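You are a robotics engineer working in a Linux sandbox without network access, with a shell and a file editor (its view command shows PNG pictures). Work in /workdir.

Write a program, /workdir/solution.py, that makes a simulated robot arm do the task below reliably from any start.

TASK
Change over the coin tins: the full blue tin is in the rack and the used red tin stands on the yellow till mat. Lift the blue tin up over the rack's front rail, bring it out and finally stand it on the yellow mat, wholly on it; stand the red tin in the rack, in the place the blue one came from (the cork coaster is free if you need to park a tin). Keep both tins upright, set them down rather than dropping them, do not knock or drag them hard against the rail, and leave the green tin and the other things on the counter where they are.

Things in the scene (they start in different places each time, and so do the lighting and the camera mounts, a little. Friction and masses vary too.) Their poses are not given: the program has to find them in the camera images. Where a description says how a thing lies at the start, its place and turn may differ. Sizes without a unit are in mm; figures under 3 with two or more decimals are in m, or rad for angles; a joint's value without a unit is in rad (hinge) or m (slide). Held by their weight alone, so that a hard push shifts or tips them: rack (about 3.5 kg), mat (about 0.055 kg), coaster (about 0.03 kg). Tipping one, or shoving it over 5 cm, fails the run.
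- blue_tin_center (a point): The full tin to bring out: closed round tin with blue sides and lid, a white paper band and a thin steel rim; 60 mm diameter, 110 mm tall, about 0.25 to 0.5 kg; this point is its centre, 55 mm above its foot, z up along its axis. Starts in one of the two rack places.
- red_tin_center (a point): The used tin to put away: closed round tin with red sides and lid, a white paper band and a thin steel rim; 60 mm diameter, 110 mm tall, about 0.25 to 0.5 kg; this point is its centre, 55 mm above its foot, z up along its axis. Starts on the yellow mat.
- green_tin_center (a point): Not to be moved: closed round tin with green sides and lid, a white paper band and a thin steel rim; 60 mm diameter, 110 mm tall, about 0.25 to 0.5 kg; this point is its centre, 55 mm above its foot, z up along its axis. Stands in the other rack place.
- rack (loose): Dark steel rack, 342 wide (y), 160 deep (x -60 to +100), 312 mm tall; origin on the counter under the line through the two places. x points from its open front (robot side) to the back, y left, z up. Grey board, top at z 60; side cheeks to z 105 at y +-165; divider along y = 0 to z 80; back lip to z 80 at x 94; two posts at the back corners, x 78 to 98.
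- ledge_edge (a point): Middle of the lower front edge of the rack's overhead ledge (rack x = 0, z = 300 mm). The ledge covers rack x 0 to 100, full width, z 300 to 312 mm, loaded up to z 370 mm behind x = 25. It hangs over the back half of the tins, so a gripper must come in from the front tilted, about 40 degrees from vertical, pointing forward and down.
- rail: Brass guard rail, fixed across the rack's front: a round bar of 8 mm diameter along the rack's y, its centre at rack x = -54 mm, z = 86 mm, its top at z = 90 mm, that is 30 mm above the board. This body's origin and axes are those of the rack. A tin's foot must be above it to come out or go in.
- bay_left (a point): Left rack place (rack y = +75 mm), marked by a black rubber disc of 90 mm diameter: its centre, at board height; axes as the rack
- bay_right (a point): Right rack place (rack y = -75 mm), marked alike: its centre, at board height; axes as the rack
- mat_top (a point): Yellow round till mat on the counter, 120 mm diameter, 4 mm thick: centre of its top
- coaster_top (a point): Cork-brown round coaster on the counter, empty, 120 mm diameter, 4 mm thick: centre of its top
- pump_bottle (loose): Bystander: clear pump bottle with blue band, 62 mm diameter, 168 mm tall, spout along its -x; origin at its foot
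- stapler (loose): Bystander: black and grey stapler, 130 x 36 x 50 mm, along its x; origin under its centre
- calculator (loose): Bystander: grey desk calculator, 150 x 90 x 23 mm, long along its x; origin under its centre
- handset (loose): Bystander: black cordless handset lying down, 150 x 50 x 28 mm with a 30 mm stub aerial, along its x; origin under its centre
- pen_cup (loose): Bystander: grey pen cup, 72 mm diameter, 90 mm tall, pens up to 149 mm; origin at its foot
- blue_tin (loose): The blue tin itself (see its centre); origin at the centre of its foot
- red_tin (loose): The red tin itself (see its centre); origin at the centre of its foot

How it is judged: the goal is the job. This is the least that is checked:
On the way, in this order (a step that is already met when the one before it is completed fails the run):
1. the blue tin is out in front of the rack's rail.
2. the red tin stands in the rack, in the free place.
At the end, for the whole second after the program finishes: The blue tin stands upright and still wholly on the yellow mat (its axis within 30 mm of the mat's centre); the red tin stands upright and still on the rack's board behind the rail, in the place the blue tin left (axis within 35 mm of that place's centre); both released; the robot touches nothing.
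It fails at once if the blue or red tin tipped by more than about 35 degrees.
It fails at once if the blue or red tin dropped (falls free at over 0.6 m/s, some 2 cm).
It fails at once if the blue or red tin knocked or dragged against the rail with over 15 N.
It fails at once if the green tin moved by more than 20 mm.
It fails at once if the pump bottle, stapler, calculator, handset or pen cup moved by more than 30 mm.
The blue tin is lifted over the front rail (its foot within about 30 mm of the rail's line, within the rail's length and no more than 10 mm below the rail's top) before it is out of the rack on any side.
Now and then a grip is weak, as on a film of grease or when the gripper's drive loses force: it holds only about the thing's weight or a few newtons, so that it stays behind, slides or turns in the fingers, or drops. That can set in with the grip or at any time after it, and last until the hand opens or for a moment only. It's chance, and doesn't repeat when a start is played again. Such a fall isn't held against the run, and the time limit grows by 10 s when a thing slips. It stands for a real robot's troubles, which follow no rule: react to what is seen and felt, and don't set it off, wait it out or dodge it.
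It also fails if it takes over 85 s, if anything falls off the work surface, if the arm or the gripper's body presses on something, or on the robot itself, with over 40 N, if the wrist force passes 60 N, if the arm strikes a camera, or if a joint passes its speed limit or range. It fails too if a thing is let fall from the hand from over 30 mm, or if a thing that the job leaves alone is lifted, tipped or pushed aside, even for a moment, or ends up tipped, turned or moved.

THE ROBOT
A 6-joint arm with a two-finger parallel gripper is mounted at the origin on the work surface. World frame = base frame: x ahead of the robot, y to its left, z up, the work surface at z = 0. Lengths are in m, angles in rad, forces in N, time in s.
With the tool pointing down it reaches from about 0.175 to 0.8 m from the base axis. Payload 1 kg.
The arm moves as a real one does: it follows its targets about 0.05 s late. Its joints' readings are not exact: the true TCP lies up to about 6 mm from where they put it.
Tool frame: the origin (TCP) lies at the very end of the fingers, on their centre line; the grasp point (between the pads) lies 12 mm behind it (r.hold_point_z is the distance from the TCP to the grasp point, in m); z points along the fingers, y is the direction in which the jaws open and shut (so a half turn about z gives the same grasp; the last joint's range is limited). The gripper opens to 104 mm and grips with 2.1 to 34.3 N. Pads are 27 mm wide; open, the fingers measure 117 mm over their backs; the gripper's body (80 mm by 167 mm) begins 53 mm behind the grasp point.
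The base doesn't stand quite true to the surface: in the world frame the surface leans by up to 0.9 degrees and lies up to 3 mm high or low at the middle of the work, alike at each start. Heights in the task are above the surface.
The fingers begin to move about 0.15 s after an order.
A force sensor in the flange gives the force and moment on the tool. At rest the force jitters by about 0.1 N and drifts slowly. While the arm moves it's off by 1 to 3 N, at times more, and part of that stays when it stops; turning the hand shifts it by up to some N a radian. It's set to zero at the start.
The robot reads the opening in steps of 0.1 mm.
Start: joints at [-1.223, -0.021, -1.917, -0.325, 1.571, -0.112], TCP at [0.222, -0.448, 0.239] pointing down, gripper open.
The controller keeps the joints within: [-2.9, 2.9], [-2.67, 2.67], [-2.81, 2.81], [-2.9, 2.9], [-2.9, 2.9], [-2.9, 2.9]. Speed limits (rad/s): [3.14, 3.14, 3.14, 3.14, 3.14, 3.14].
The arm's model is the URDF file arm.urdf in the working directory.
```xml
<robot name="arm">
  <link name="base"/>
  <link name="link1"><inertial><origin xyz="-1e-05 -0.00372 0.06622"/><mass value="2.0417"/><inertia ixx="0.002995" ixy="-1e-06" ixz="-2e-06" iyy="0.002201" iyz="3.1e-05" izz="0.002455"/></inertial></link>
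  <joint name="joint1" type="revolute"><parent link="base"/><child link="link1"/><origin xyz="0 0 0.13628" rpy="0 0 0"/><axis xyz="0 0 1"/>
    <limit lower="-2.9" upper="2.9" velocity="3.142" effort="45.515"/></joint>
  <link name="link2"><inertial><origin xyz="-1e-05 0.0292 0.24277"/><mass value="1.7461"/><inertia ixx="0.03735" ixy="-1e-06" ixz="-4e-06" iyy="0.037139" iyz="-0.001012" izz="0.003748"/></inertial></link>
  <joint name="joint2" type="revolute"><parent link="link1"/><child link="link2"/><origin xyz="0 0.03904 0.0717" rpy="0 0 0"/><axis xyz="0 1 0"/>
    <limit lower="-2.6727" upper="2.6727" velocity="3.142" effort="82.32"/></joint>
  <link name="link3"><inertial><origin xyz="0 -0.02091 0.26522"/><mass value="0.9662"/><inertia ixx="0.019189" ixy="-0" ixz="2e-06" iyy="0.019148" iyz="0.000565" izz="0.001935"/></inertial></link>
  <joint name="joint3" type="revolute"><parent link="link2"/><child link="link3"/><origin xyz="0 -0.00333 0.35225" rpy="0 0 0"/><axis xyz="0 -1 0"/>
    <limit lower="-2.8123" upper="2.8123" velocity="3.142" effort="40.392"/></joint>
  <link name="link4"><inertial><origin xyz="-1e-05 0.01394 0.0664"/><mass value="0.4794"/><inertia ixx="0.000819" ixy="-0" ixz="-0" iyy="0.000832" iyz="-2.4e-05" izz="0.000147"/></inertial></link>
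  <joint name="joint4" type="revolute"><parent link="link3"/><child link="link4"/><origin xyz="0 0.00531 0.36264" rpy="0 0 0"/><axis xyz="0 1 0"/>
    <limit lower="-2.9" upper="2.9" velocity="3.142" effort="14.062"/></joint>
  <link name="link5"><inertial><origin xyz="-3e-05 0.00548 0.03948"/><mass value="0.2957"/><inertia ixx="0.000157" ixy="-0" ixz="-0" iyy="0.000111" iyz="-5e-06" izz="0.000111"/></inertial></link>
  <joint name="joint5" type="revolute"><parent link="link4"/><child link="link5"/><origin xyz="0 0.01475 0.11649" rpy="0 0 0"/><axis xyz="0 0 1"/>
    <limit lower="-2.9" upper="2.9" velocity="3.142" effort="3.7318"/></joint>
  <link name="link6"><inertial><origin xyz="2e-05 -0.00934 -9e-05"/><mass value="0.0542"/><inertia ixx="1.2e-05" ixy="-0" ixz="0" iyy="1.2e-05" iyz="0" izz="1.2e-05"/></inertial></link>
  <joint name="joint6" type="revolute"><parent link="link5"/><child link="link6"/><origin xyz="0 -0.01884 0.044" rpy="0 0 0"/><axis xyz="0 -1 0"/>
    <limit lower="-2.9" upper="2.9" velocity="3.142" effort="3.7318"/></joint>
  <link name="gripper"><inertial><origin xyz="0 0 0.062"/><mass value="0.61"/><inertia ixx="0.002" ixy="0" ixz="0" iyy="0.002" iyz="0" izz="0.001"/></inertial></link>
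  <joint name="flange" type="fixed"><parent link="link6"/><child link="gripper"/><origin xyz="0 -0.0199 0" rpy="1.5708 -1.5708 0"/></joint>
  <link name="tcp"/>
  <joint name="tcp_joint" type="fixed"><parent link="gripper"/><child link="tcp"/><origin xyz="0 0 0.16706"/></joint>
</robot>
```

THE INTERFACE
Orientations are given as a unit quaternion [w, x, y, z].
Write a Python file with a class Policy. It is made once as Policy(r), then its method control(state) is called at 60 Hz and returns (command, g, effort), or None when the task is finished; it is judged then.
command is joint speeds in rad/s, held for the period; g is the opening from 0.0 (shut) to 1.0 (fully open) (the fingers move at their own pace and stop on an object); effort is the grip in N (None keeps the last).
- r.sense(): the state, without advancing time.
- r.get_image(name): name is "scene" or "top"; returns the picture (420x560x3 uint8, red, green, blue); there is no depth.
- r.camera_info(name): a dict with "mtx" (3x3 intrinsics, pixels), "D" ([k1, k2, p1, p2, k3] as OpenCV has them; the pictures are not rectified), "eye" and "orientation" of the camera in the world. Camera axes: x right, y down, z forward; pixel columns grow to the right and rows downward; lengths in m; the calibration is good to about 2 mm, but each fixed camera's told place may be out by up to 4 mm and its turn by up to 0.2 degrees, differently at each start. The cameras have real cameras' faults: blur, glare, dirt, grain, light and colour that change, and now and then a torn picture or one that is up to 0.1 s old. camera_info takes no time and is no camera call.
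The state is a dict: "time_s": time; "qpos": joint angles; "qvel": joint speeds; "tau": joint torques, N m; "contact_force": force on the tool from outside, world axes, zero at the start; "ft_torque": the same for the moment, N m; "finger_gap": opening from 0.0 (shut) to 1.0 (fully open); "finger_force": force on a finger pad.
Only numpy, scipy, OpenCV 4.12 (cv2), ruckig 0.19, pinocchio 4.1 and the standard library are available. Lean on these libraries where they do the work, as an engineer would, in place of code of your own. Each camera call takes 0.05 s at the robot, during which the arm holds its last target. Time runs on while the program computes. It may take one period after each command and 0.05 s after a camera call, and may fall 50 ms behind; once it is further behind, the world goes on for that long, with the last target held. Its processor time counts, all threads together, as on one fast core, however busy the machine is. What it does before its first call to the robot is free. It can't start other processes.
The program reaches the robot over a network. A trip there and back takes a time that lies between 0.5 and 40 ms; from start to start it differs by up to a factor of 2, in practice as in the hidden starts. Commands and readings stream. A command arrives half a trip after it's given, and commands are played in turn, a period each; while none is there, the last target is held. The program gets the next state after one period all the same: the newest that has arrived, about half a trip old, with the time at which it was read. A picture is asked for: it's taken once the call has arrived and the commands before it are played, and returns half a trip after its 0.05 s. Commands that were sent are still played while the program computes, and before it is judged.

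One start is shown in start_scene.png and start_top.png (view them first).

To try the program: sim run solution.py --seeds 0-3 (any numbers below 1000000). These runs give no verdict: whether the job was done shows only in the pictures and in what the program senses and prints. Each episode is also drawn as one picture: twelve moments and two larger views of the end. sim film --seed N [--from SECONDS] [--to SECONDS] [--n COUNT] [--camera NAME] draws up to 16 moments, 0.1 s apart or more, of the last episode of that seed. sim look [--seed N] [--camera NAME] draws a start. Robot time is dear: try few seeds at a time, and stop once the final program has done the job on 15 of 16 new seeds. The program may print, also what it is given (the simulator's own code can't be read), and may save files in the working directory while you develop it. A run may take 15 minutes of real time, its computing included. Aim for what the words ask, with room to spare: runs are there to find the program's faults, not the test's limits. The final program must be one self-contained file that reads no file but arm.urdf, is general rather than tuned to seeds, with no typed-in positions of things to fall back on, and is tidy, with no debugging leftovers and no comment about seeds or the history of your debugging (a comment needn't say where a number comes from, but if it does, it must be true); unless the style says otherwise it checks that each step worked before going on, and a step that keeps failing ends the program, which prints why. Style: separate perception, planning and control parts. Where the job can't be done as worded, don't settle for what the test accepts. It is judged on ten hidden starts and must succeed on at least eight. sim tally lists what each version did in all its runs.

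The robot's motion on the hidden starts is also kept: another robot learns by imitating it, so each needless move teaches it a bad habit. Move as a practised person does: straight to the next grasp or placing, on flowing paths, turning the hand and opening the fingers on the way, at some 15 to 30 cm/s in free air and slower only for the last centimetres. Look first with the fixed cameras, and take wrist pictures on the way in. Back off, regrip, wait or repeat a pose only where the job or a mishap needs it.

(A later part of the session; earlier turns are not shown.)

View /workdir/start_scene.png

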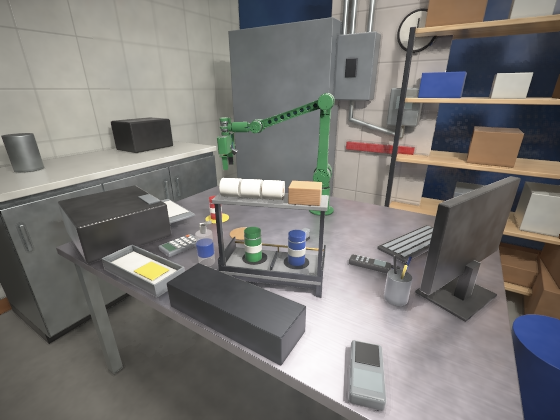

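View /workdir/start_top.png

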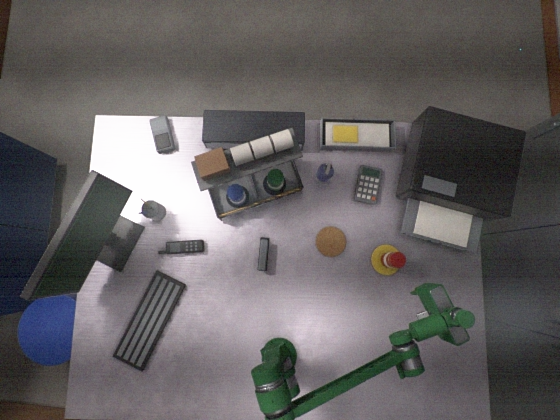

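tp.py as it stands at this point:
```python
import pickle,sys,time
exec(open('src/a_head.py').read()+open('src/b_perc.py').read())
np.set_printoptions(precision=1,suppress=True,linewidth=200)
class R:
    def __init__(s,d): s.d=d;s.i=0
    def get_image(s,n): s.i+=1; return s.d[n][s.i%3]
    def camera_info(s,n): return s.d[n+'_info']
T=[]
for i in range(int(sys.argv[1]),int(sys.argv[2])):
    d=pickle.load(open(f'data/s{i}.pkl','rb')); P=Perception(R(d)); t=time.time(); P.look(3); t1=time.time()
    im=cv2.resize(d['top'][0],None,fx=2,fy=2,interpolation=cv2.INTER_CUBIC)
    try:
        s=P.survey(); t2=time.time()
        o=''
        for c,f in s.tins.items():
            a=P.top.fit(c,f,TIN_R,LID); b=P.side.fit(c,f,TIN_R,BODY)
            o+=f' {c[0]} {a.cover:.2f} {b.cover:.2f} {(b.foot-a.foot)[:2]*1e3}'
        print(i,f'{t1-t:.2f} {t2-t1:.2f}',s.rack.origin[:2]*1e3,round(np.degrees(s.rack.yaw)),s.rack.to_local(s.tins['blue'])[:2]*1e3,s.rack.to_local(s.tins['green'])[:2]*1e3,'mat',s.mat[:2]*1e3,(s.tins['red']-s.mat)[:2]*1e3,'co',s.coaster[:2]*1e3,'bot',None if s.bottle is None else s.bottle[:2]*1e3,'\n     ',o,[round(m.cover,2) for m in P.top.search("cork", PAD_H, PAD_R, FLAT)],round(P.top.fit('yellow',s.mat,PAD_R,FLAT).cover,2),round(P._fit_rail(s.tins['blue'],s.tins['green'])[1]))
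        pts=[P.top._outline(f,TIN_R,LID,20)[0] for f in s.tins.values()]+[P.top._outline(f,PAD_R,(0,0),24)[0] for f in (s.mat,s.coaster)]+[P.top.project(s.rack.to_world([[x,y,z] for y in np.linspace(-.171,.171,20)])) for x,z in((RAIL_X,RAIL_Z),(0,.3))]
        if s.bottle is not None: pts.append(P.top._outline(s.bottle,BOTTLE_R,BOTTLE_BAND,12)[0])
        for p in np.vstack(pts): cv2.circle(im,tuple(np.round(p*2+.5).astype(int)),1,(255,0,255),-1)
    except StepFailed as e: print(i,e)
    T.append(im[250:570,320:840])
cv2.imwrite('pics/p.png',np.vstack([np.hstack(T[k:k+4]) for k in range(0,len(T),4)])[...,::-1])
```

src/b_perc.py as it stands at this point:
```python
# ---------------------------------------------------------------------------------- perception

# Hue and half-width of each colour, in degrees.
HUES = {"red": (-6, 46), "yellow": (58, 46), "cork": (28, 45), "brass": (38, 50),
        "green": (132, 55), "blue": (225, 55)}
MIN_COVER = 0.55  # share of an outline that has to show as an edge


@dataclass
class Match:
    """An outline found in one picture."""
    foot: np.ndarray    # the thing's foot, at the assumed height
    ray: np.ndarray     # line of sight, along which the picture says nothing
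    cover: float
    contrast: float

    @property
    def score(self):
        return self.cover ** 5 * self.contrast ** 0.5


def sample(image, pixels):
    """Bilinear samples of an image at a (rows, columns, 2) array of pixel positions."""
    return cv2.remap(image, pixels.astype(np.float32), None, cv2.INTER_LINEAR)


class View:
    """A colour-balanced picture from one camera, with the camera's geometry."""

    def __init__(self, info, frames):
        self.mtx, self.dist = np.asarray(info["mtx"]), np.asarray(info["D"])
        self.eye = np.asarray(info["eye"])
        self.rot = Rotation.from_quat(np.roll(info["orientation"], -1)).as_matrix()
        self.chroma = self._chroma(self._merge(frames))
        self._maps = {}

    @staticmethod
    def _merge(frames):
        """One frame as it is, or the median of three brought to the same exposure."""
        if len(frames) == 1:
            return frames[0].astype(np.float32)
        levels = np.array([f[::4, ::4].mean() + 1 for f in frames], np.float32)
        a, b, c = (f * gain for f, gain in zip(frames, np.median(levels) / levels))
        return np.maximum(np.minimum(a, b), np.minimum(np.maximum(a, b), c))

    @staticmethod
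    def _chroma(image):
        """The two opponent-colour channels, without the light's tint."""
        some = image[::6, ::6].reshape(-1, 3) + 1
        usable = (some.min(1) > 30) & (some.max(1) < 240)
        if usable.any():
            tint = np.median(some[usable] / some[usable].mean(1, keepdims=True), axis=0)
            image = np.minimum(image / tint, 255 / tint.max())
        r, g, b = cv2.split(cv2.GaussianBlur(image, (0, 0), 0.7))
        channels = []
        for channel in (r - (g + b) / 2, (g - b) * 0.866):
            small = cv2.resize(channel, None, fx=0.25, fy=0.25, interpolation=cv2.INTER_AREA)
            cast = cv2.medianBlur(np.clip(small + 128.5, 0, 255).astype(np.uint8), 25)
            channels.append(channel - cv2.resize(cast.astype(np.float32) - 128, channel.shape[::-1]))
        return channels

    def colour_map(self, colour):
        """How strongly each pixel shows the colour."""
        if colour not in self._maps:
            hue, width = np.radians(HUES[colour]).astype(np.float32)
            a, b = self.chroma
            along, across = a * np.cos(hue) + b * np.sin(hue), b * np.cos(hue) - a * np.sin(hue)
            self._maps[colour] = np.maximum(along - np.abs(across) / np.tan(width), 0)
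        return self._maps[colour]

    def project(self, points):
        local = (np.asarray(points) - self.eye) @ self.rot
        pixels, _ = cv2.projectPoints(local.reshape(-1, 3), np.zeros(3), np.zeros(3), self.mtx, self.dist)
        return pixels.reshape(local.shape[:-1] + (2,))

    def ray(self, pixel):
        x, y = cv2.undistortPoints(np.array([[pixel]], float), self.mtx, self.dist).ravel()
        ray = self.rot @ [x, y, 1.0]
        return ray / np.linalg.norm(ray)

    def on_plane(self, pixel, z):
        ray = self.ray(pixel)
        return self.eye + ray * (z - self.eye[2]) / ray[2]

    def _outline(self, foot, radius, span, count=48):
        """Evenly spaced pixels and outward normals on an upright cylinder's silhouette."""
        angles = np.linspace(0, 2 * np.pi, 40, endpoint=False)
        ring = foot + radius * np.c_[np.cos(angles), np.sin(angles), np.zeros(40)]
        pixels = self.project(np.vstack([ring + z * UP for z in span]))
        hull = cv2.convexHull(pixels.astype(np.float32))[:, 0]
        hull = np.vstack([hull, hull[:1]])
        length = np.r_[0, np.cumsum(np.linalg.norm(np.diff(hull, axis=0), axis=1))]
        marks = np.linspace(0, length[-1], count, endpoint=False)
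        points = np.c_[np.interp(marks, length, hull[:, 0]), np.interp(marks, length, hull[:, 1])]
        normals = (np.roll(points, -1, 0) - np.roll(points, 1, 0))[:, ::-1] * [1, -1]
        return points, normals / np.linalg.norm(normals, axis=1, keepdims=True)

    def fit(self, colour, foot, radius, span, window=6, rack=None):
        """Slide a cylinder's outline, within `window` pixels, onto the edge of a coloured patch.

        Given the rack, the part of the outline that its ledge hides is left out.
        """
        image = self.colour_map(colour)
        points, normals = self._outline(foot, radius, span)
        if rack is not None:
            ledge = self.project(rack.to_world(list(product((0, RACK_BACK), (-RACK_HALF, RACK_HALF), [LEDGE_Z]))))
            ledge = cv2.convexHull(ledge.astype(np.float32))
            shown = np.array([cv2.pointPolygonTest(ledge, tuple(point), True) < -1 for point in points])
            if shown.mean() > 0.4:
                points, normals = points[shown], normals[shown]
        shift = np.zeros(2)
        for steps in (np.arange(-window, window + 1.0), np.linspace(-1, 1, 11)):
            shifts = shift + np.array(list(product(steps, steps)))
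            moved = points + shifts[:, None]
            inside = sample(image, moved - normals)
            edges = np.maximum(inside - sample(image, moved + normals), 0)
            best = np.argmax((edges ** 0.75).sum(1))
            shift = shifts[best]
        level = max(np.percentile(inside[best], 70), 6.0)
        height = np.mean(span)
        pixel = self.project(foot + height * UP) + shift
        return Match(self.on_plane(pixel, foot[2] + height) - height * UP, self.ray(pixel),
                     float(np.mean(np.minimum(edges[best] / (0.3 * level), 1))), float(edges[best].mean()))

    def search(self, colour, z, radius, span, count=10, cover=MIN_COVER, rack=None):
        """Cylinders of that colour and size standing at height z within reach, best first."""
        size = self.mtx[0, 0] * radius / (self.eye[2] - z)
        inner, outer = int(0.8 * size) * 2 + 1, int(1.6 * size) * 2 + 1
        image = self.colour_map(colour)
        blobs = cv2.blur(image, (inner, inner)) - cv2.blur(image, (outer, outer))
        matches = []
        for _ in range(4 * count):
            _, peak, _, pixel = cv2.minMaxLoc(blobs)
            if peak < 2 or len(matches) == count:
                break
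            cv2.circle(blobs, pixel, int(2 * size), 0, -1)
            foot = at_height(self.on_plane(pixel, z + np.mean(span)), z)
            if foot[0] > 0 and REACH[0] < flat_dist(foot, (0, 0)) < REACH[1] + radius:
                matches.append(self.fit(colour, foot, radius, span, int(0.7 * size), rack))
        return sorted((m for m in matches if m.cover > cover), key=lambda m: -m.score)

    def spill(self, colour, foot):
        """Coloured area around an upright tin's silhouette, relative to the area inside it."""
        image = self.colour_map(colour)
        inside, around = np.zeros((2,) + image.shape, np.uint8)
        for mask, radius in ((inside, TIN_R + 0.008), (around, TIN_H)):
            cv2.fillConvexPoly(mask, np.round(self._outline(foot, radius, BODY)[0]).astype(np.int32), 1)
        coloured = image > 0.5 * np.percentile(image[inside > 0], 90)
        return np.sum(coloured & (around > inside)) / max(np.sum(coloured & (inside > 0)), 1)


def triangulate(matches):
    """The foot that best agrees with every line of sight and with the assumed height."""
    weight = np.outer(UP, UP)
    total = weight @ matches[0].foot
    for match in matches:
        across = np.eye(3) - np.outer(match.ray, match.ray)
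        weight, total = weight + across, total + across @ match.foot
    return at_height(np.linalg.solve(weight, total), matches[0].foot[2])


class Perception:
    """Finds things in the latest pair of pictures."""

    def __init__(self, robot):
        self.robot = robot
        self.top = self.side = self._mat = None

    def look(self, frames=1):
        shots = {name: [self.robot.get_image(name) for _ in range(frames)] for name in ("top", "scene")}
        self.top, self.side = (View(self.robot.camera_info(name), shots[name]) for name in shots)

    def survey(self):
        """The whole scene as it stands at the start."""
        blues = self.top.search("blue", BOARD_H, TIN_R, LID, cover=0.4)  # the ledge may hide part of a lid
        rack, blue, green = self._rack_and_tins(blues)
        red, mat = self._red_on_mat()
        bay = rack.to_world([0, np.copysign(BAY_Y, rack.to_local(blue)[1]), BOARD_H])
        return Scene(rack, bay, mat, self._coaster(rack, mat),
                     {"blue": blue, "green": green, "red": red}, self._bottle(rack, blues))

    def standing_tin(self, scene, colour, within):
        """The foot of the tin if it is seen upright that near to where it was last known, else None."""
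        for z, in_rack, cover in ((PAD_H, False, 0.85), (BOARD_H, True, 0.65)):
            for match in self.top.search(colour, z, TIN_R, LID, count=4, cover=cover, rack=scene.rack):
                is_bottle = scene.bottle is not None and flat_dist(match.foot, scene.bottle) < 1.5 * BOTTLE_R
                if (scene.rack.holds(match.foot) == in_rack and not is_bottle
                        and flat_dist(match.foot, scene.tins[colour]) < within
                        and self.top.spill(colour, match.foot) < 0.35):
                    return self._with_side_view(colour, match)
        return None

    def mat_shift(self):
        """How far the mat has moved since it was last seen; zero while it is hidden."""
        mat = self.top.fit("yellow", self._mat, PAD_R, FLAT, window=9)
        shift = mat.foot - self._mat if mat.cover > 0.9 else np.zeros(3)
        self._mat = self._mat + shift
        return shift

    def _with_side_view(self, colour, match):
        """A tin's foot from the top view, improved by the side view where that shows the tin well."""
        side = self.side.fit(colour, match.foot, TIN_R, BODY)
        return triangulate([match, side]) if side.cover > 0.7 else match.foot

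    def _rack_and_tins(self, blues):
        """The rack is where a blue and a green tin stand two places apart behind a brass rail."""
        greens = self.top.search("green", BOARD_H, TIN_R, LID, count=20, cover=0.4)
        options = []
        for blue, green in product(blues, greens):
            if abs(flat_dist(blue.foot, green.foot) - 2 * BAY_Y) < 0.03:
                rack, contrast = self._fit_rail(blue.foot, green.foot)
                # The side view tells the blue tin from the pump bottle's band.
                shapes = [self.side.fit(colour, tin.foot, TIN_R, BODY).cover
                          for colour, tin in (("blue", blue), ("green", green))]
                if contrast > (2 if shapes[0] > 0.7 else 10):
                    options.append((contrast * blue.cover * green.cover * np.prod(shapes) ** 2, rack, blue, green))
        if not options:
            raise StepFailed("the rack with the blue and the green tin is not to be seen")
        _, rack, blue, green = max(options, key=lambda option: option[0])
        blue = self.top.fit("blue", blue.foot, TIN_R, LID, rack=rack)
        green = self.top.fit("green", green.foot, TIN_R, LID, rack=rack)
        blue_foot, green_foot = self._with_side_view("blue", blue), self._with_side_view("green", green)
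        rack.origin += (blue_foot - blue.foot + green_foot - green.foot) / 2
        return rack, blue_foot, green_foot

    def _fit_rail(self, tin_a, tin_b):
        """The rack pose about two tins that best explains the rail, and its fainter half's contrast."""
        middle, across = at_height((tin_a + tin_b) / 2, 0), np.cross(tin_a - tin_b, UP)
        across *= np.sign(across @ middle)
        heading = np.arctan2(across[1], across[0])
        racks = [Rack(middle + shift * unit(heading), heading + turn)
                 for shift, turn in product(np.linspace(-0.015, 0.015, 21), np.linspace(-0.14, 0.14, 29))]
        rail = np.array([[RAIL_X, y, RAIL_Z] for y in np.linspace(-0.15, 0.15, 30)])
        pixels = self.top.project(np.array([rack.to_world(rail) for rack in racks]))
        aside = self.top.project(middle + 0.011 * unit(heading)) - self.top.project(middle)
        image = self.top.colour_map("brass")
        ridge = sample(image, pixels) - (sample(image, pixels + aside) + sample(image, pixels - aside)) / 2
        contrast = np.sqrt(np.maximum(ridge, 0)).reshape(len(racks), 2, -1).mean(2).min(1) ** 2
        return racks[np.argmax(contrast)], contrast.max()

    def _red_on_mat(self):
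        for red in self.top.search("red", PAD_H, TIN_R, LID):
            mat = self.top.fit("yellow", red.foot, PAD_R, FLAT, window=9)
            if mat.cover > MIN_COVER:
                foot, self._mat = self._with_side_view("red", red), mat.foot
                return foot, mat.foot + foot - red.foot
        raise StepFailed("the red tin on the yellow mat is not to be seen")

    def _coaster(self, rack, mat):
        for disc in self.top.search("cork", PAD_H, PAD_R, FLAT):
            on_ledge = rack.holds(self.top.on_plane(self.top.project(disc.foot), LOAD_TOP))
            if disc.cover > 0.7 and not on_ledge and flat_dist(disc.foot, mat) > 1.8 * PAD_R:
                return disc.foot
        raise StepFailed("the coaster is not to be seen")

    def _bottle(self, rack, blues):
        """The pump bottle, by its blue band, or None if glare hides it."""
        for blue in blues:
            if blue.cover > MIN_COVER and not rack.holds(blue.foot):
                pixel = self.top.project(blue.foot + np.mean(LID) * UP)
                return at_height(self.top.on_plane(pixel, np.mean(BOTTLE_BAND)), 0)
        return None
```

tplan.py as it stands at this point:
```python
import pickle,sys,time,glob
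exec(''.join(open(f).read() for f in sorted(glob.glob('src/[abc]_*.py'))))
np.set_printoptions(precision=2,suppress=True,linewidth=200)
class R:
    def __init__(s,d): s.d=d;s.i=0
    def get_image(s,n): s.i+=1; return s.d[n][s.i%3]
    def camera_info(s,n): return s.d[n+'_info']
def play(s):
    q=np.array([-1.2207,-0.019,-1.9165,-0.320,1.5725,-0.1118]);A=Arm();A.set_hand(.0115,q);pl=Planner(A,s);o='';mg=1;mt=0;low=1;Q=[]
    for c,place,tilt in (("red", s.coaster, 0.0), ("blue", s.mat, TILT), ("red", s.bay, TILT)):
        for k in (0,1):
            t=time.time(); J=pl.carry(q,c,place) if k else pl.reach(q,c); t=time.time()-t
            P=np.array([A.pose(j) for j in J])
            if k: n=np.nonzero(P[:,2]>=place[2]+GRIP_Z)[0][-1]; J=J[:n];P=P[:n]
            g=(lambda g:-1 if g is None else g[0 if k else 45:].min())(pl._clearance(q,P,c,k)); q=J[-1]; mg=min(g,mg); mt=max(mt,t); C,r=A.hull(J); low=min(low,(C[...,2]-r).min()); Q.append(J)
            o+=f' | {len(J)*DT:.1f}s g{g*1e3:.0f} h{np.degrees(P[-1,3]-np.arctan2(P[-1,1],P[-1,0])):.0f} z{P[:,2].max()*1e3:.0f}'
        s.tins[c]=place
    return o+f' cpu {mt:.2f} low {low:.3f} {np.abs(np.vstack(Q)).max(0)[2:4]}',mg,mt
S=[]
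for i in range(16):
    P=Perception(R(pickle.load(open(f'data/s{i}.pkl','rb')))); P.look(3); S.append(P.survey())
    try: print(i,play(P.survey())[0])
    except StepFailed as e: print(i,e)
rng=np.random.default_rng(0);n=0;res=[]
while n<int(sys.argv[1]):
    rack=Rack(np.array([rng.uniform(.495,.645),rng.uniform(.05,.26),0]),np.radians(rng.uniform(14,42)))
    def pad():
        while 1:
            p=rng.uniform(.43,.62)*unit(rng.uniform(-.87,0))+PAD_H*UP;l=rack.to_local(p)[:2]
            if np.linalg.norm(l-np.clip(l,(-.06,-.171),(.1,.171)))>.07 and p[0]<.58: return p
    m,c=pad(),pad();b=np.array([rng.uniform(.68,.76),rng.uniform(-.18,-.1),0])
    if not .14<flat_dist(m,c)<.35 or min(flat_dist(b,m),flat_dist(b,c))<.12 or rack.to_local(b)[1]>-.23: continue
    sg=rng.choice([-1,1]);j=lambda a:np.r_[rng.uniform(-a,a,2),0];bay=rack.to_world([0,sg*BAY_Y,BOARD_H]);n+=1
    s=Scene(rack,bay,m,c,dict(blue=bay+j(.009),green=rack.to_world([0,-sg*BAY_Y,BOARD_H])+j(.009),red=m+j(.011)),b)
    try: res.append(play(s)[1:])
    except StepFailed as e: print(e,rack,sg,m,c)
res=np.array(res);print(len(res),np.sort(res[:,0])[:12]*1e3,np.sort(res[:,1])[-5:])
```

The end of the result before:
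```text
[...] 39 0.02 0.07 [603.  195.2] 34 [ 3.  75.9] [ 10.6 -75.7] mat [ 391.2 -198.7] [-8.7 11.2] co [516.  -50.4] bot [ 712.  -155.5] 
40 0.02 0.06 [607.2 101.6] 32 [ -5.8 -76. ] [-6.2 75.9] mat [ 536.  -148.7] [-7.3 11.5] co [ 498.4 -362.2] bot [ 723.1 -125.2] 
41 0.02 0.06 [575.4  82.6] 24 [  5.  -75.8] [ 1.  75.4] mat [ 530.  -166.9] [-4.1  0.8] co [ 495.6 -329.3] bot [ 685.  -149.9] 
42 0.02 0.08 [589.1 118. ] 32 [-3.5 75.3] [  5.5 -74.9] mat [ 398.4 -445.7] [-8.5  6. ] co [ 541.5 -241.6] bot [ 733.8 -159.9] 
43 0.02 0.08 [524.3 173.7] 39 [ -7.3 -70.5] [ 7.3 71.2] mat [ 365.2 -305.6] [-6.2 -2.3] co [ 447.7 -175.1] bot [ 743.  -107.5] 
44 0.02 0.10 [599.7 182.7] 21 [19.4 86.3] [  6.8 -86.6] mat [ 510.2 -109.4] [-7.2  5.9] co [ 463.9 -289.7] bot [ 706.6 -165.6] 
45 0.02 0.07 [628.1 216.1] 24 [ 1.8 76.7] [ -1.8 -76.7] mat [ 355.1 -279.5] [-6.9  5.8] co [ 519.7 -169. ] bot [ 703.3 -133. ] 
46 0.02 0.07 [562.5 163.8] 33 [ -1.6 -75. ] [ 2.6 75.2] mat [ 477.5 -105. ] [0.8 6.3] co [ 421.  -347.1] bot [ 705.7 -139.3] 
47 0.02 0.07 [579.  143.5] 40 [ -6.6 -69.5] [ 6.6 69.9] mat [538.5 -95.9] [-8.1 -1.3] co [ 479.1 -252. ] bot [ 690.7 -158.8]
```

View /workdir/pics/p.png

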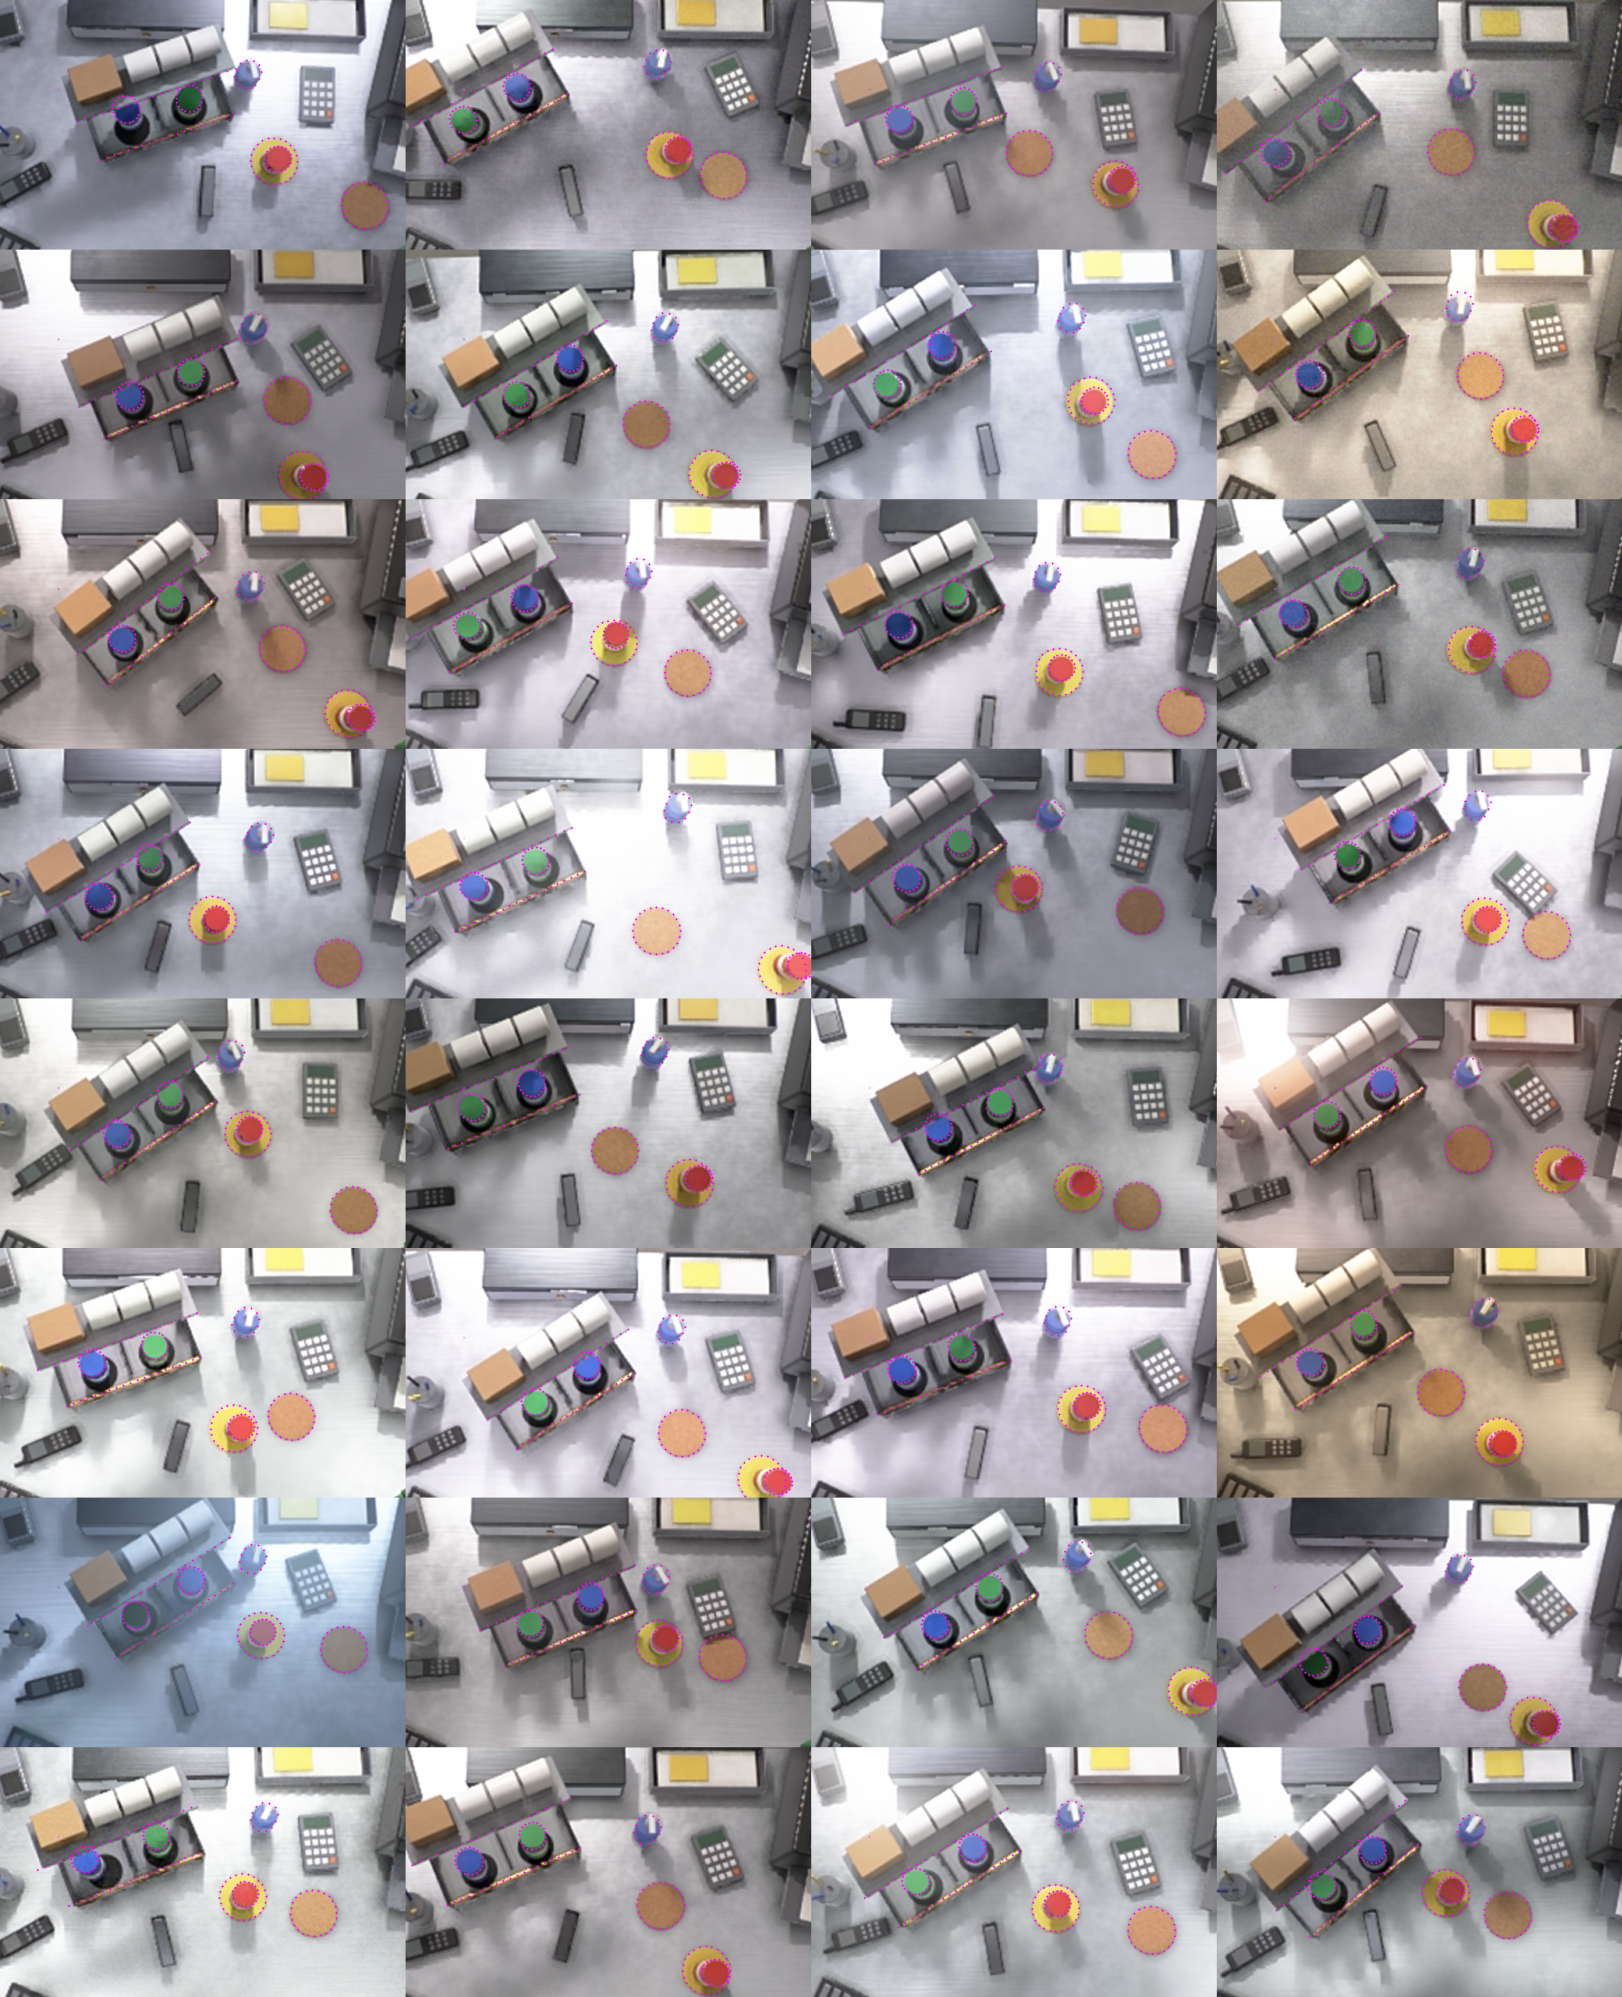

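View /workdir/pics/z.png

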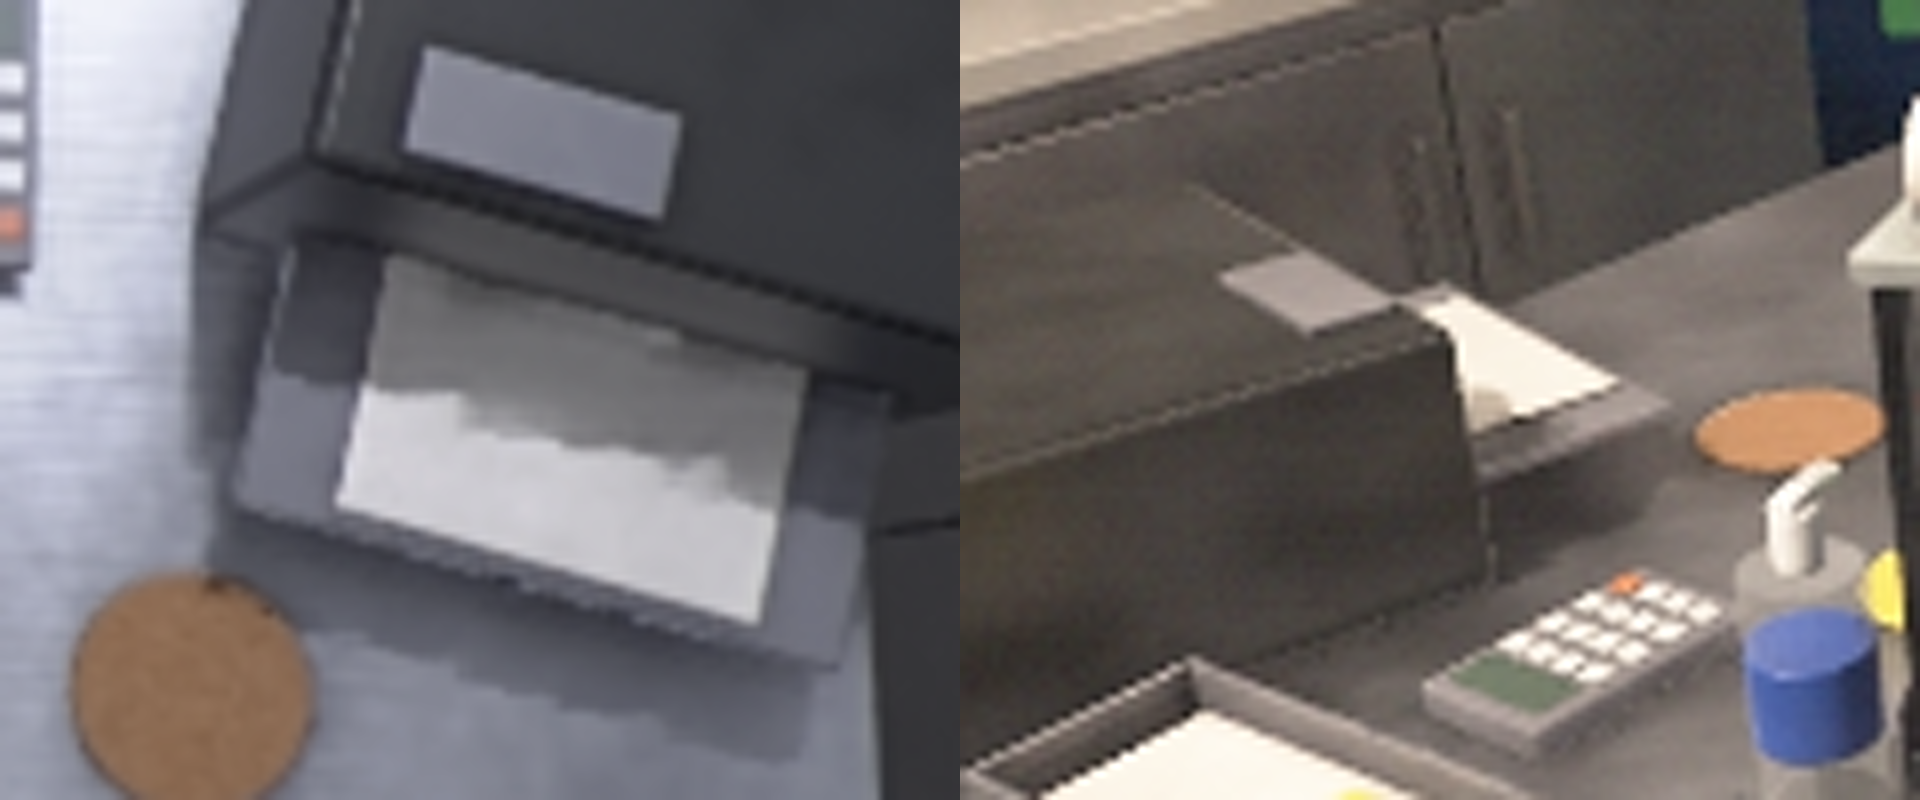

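```bash
cd /workdir; python - <<'E'
def rep(a,b):
    global s
    assert a in s,a
    s=s.replace(a,b)
def cut(a,b,new):
    global s
    s=s[:s.index(a)]+new+s[s.index(b):]
s=open('src/b_perc.py').read()
rep('- 2 * BAY_Y) < 0.03','- 2 * BAY_Y) < 0.05')
cut('        racks = [Rack(middle','    def _red_on_mat','''        racks = [Rack(middle + shift * unit(heading), heading + turn)
                 for shift, turn in product(np.linspace(-0.028, 0.02, 25), np.linspace(-0.3, 0.3, 41))]
        ridge = self._rail_ridge(racks, np.linspace(-0.14, 0.14, 24))
        contrast = ridge.reshape(len(racks), 2, -1).mean(2).min(1) ** 2
        return racks[np.argmax(contrast)], contrast.max()

    def _centred_on_rail(self, rack):
        """The rack slid along its rail until the brass lies between its cheeks."""
        along = np.arange(-0.19, 0.191, 0.002)
        ridge = self._rail_ridge([rack], along)[0]
        brass = np.minimum(ridge, 0.8 * np.median(ridge))
        shifts = np.linspace(-0.025, 0.025, 51)
        covered = np.clip((RACK_HALF - np.abs(along - shifts[:, None])) / 0.025, 0, 1) @ brass
        return Rack(rack.to_world([0, shifts[np.argmax(covered)], 0]), rack.yaw)

    def _rail_ridge(self, racks, along):
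        """For each rack pose, how much a thin brass line shows at those places along its rail."""
        rail = np.array([[RAIL_X, y, RAIL_Z] for y in along])
        pixels = self.top.project(np.array([rack.to_world(rail) for rack in racks]))
        aside = np.diff(self.top.project(racks[len(racks) // 2].to_world([[0, 0, 0], [0.011, 0, 0]])), axis=0)
        image = self.top.colour_map("brass")
        ridge = sample(image, pixels) - (sample(image, pixels + aside) + sample(image, pixels - aside)) / 2
        return np.sqrt(np.maximum(ridge, 0))

''')
rep('''        blue = self.top.fit("blue"''','''        rack = self._centred_on_rail(rack)
        blue = self.top.fit("blue"''')
open('src/b_perc.py','w').write(s)
E
python tp.py 0 48 | grep -v '^   ' | sed 's/ mat.*//' | paste - -
cat > t4.py <<'E'
src=open('tplan.py').read().split('S=[]')[0].replace("Q.append(J)","Q.append(J); ALL.append((C,r))")
exec(src)
P=Perception(R(pickle.load(open(f'data/s16.pkl','rb')))); P.look(3)
def tri(a,b):
    A=np.zeros((3,3));t=np.zeros(3)
    for v,p in ((P.top,(370+a[0]/8,170+a[1]/8)),(P.side,(110+(b[0]-960)/8,160+b[1]/8))):
        r=v.ray(np.array(p)-.5);M=np.eye(3)-np.outer(r,r);A+=M;t+=M@v.eye
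    return np.linalg.solve(A,t)
c=tri((235,502),(1668,405));c2=tri((835,665),(1445,285));c3=P.top.on_plane((370+290/8,170+250/8),c[2]);pt=tri((310,160),(1455,335));print(c*1e3,c2*1e3,c3*1e3,pt*1e3)
E=np.vstack([np.linspace(c,c2,60),np.linspace(c,c3,30),np.linspace(pt,at_height(pt,0),30)])
for i in range(48):
    P=Perception(R(pickle.load(open(f'data/s{i}.pkl','rb')))); P.look(3); ALL=[]; s=P.survey()
    seen=[P.standing_tin(s,k,.08) is not None for k in ('blue','red')]
    g=play(s)[1]
    print(i,'' if all(seen) else seen,round(g*1e3),round(1e3*min((np.linalg.norm(C[::3,:,None]-E,axis=-1).min(-1)-r).min() for C,r in ALL)),end=' | ')
E
python t4.py
```

```text
0 0.02 0.12 [558.  75.] 17 [-8.5 79. ] [  2.8 -75.4]	1 0.01 0.12 [589.3 179.3] 39 [ -1.  -59.4] [ 6.  75.4]
2 0.01 0.08 [606.5 208.9] 20 [13.1 86.8] [  4.2 -75.9]	3 0.01 0.11 [531.1  64.3] 19 [ 8.9 79.9] [ 10.2 -79.4]
4 0.01 0.08 [606.8 167.1] 24 [  1.4 -74.2] [ 7.6 78.3]	5 0.01 0.09 [512.8  80.3] 31 [  6.5 -70.8] [ 4.3 79.2]
6 0.01 0.11 [577.6 194.6] 26 [ 9.9 80.4] [ -3.6 -68.9]	7 0.01 0.08 [538.8 163.3] 35 [-2.  80.4] [  4.6 -72.4]
8 0.01 0.12 [579.2  80.1] 34 [ 7.3 80.7] [  7.6 -76.8]	9 0.01 0.07 [578.5 148.4] 23 [ 9.1 72.2] [  5.5 -71.8]
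10 0.01 0.07 [586.6 143.6] 21 [ 5.8 79.4] [  4.8 -78.9]	11 0.01 0.08 [584.1 188.2] 22 [-3.2 71.2] [  9.2 -79.7]
12 0.01 0.09 [612.5 257.4] 18 [-1.2 62.8] [  1.2 -78.8]	13 0.02 0.09 [590.8 139.7] 24 [ 2.  75.1] [ -5.7 -74.3]
14 0.01 0.11 [576.4  83.2] 38 [  3.7 -70. ] [ 2.6 73.3]	15 0.01 0.08 [625.6 146.9] 18 [13.2 69.3] [ -2.2 -74.2]
16 0.01 0.08 [581.6  71.2] 21 [24.2 71.1] [  2.6 -74.6]	17 0.02 0.08 [605.9 256.5] 31 [  0.8 -68. ] [-4.8 75.8]
18 0.01 0.12 [606.5 175.5] 23 [10.3 72.6] [ -4.9 -81.4]	19 0.02 0.07 [553.9 234.7] 38 [ 4.6 78.3] [  0.9 -77.7]
20 0.02 0.12 [542.5  85.3] 24 [ 3.5 78.3] [ -2.5 -69.3]	21 0.01 0.12 [573.7 155.3] 30 [  3.1 -79. ] [-6.4 70.4]
22 0.01 0.08 [595.8 226.2] 32 [  1.7 -78.4] [-5.7 74.3]	23 0.02 0.06 [589.2 205. ] 38 [-3.9 73.1] [ -1.2 -81.3]
24 0.01 0.14 [580.9 103.3] 38 [-5.3 78.3] [  3.5 -71.3]	25 0.02 0.12 [587.6 239.1] 31 [ -3.7 -77.6] [ 3.7 69.6]
26 0.02 0.08 [592.2 179.2] 29 [-1.  74.9] [  5.7 -71. ]	27 0.02 0.08 [605.4 201.6] 33 [-1.7 77.8] [ -6.3 -73.6]
28 0.02 0.08 [557.5 156.6] 33 [-4.5 72.1] [ 10. -73.]	29 0.02 0.09 [551.4 238.9] 26 [ 8.6 81.1] [  2.4 -69.8]
30 0.02 0.06 [579.  174.1] 37 [-5.5 71. ] [ -6.5 -75. ]	31 0.02 0.08 [620.3  97.1] 30 [  9.  -70.2] [ 6.9 77.7]
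32 0.02 0.08 [567.8 124.7] 34 [ 0.5 75.9] [  9.  -76.8]	33 0.02 0.12 [603.6 239. ] 24 [ -5.  -76.5] [-2.7 69.2]
34 0.03 0.10 [564.3 104.1] 29 [ 8.4 78.1] [ -5.8 -73.8]	35 0.02 0.06 [625.6 134.7] 35 [ -1.1 -78.4] [ 5.1 74.2]
36 0.02 0.08 [589.9 156. ] 20 [ 7.2 77.8] [ -4.6 -69.2]	37 0.02 0.09 [545.6  99. ] 34 [ 11.3 -73. ] [ 3.6 73.2]
38 0.02 0.09 [588.4 185.5] 24 [ 5.  74.4] [ -0.  -70.1]	39 0.02 0.08 [606.3 190.2] 34 [ 2.6 81.9] [ 11.  -69.6]
40 0.02 0.07 [609.3  98.3] 32 [ -5.4 -72. ] [-6.6 79.9]	41 0.02 0.08 [575.6  80.7] 25 [  5.2 -74. ] [ 2.4 77.3]
42 0.02 0.10 [590.2 116.3] 32 [-3.1 77.3] [  5.1 -72.9]	43 0.02 0.10 [524.3 171.3] 38 [ -4.9 -69.1] [ 8.4 73.1]
44 0.02 0.13 [603.8 169.4] 21 [ 20.  100.4] [  8.2 -72.6]	45 0.02 0.08 [628.9 214.2] 23 [ 1.4 78.8] [ -1.4 -74.8]
46 0.02 0.08 [563.5 162.3] 32 [ -0.6 -73.2] [ 2.2 77.1]	47 0.02 0.08 [580.5 139.4] 40 [ -4.  -65.3] [ 7.4 74.1]
[ 474.61 -462.36   53.17] [ 402.63 -751.46   54.9 ] [ 597.62 -494.64   53.17] [ 618.92 -461.51  155.55]
0  18 83 | 1  19 99 | 2  25 148 | 3  25 94 | 4  23 153 | 5  16 142 | 6  24 39 | 7  21 112 | 8  24 41 | 9  22 98 | 10  25 72 | 11  20 74 | 12  22 133 | 13  24 209 | 14  22 140 | 15  24 158 | 16  20 70 | 17  19 95 | 18  25 110 | 19  25 122 | 20  25 171 | 21  16 186 | 22  23 109 | 23  20 172 | 24  19 108 | 25  20 163 | 26  22 79 | 27  19 113 | 28  18 125 | 29  25 83 | 30  19 65 | 31  24 113 | 32  23 129 | 33  18 192 | 34  25 141 | 35  16 32 | 36  23 152 | 37  18 120 | 38  18 51 | 39  24 220 | 40  19 50 | 41  24 80 | 42  20 65 | 43  19 141 | 44  23 119 | 45  23 184 | 46  22 82 | 47  20 125 |
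```

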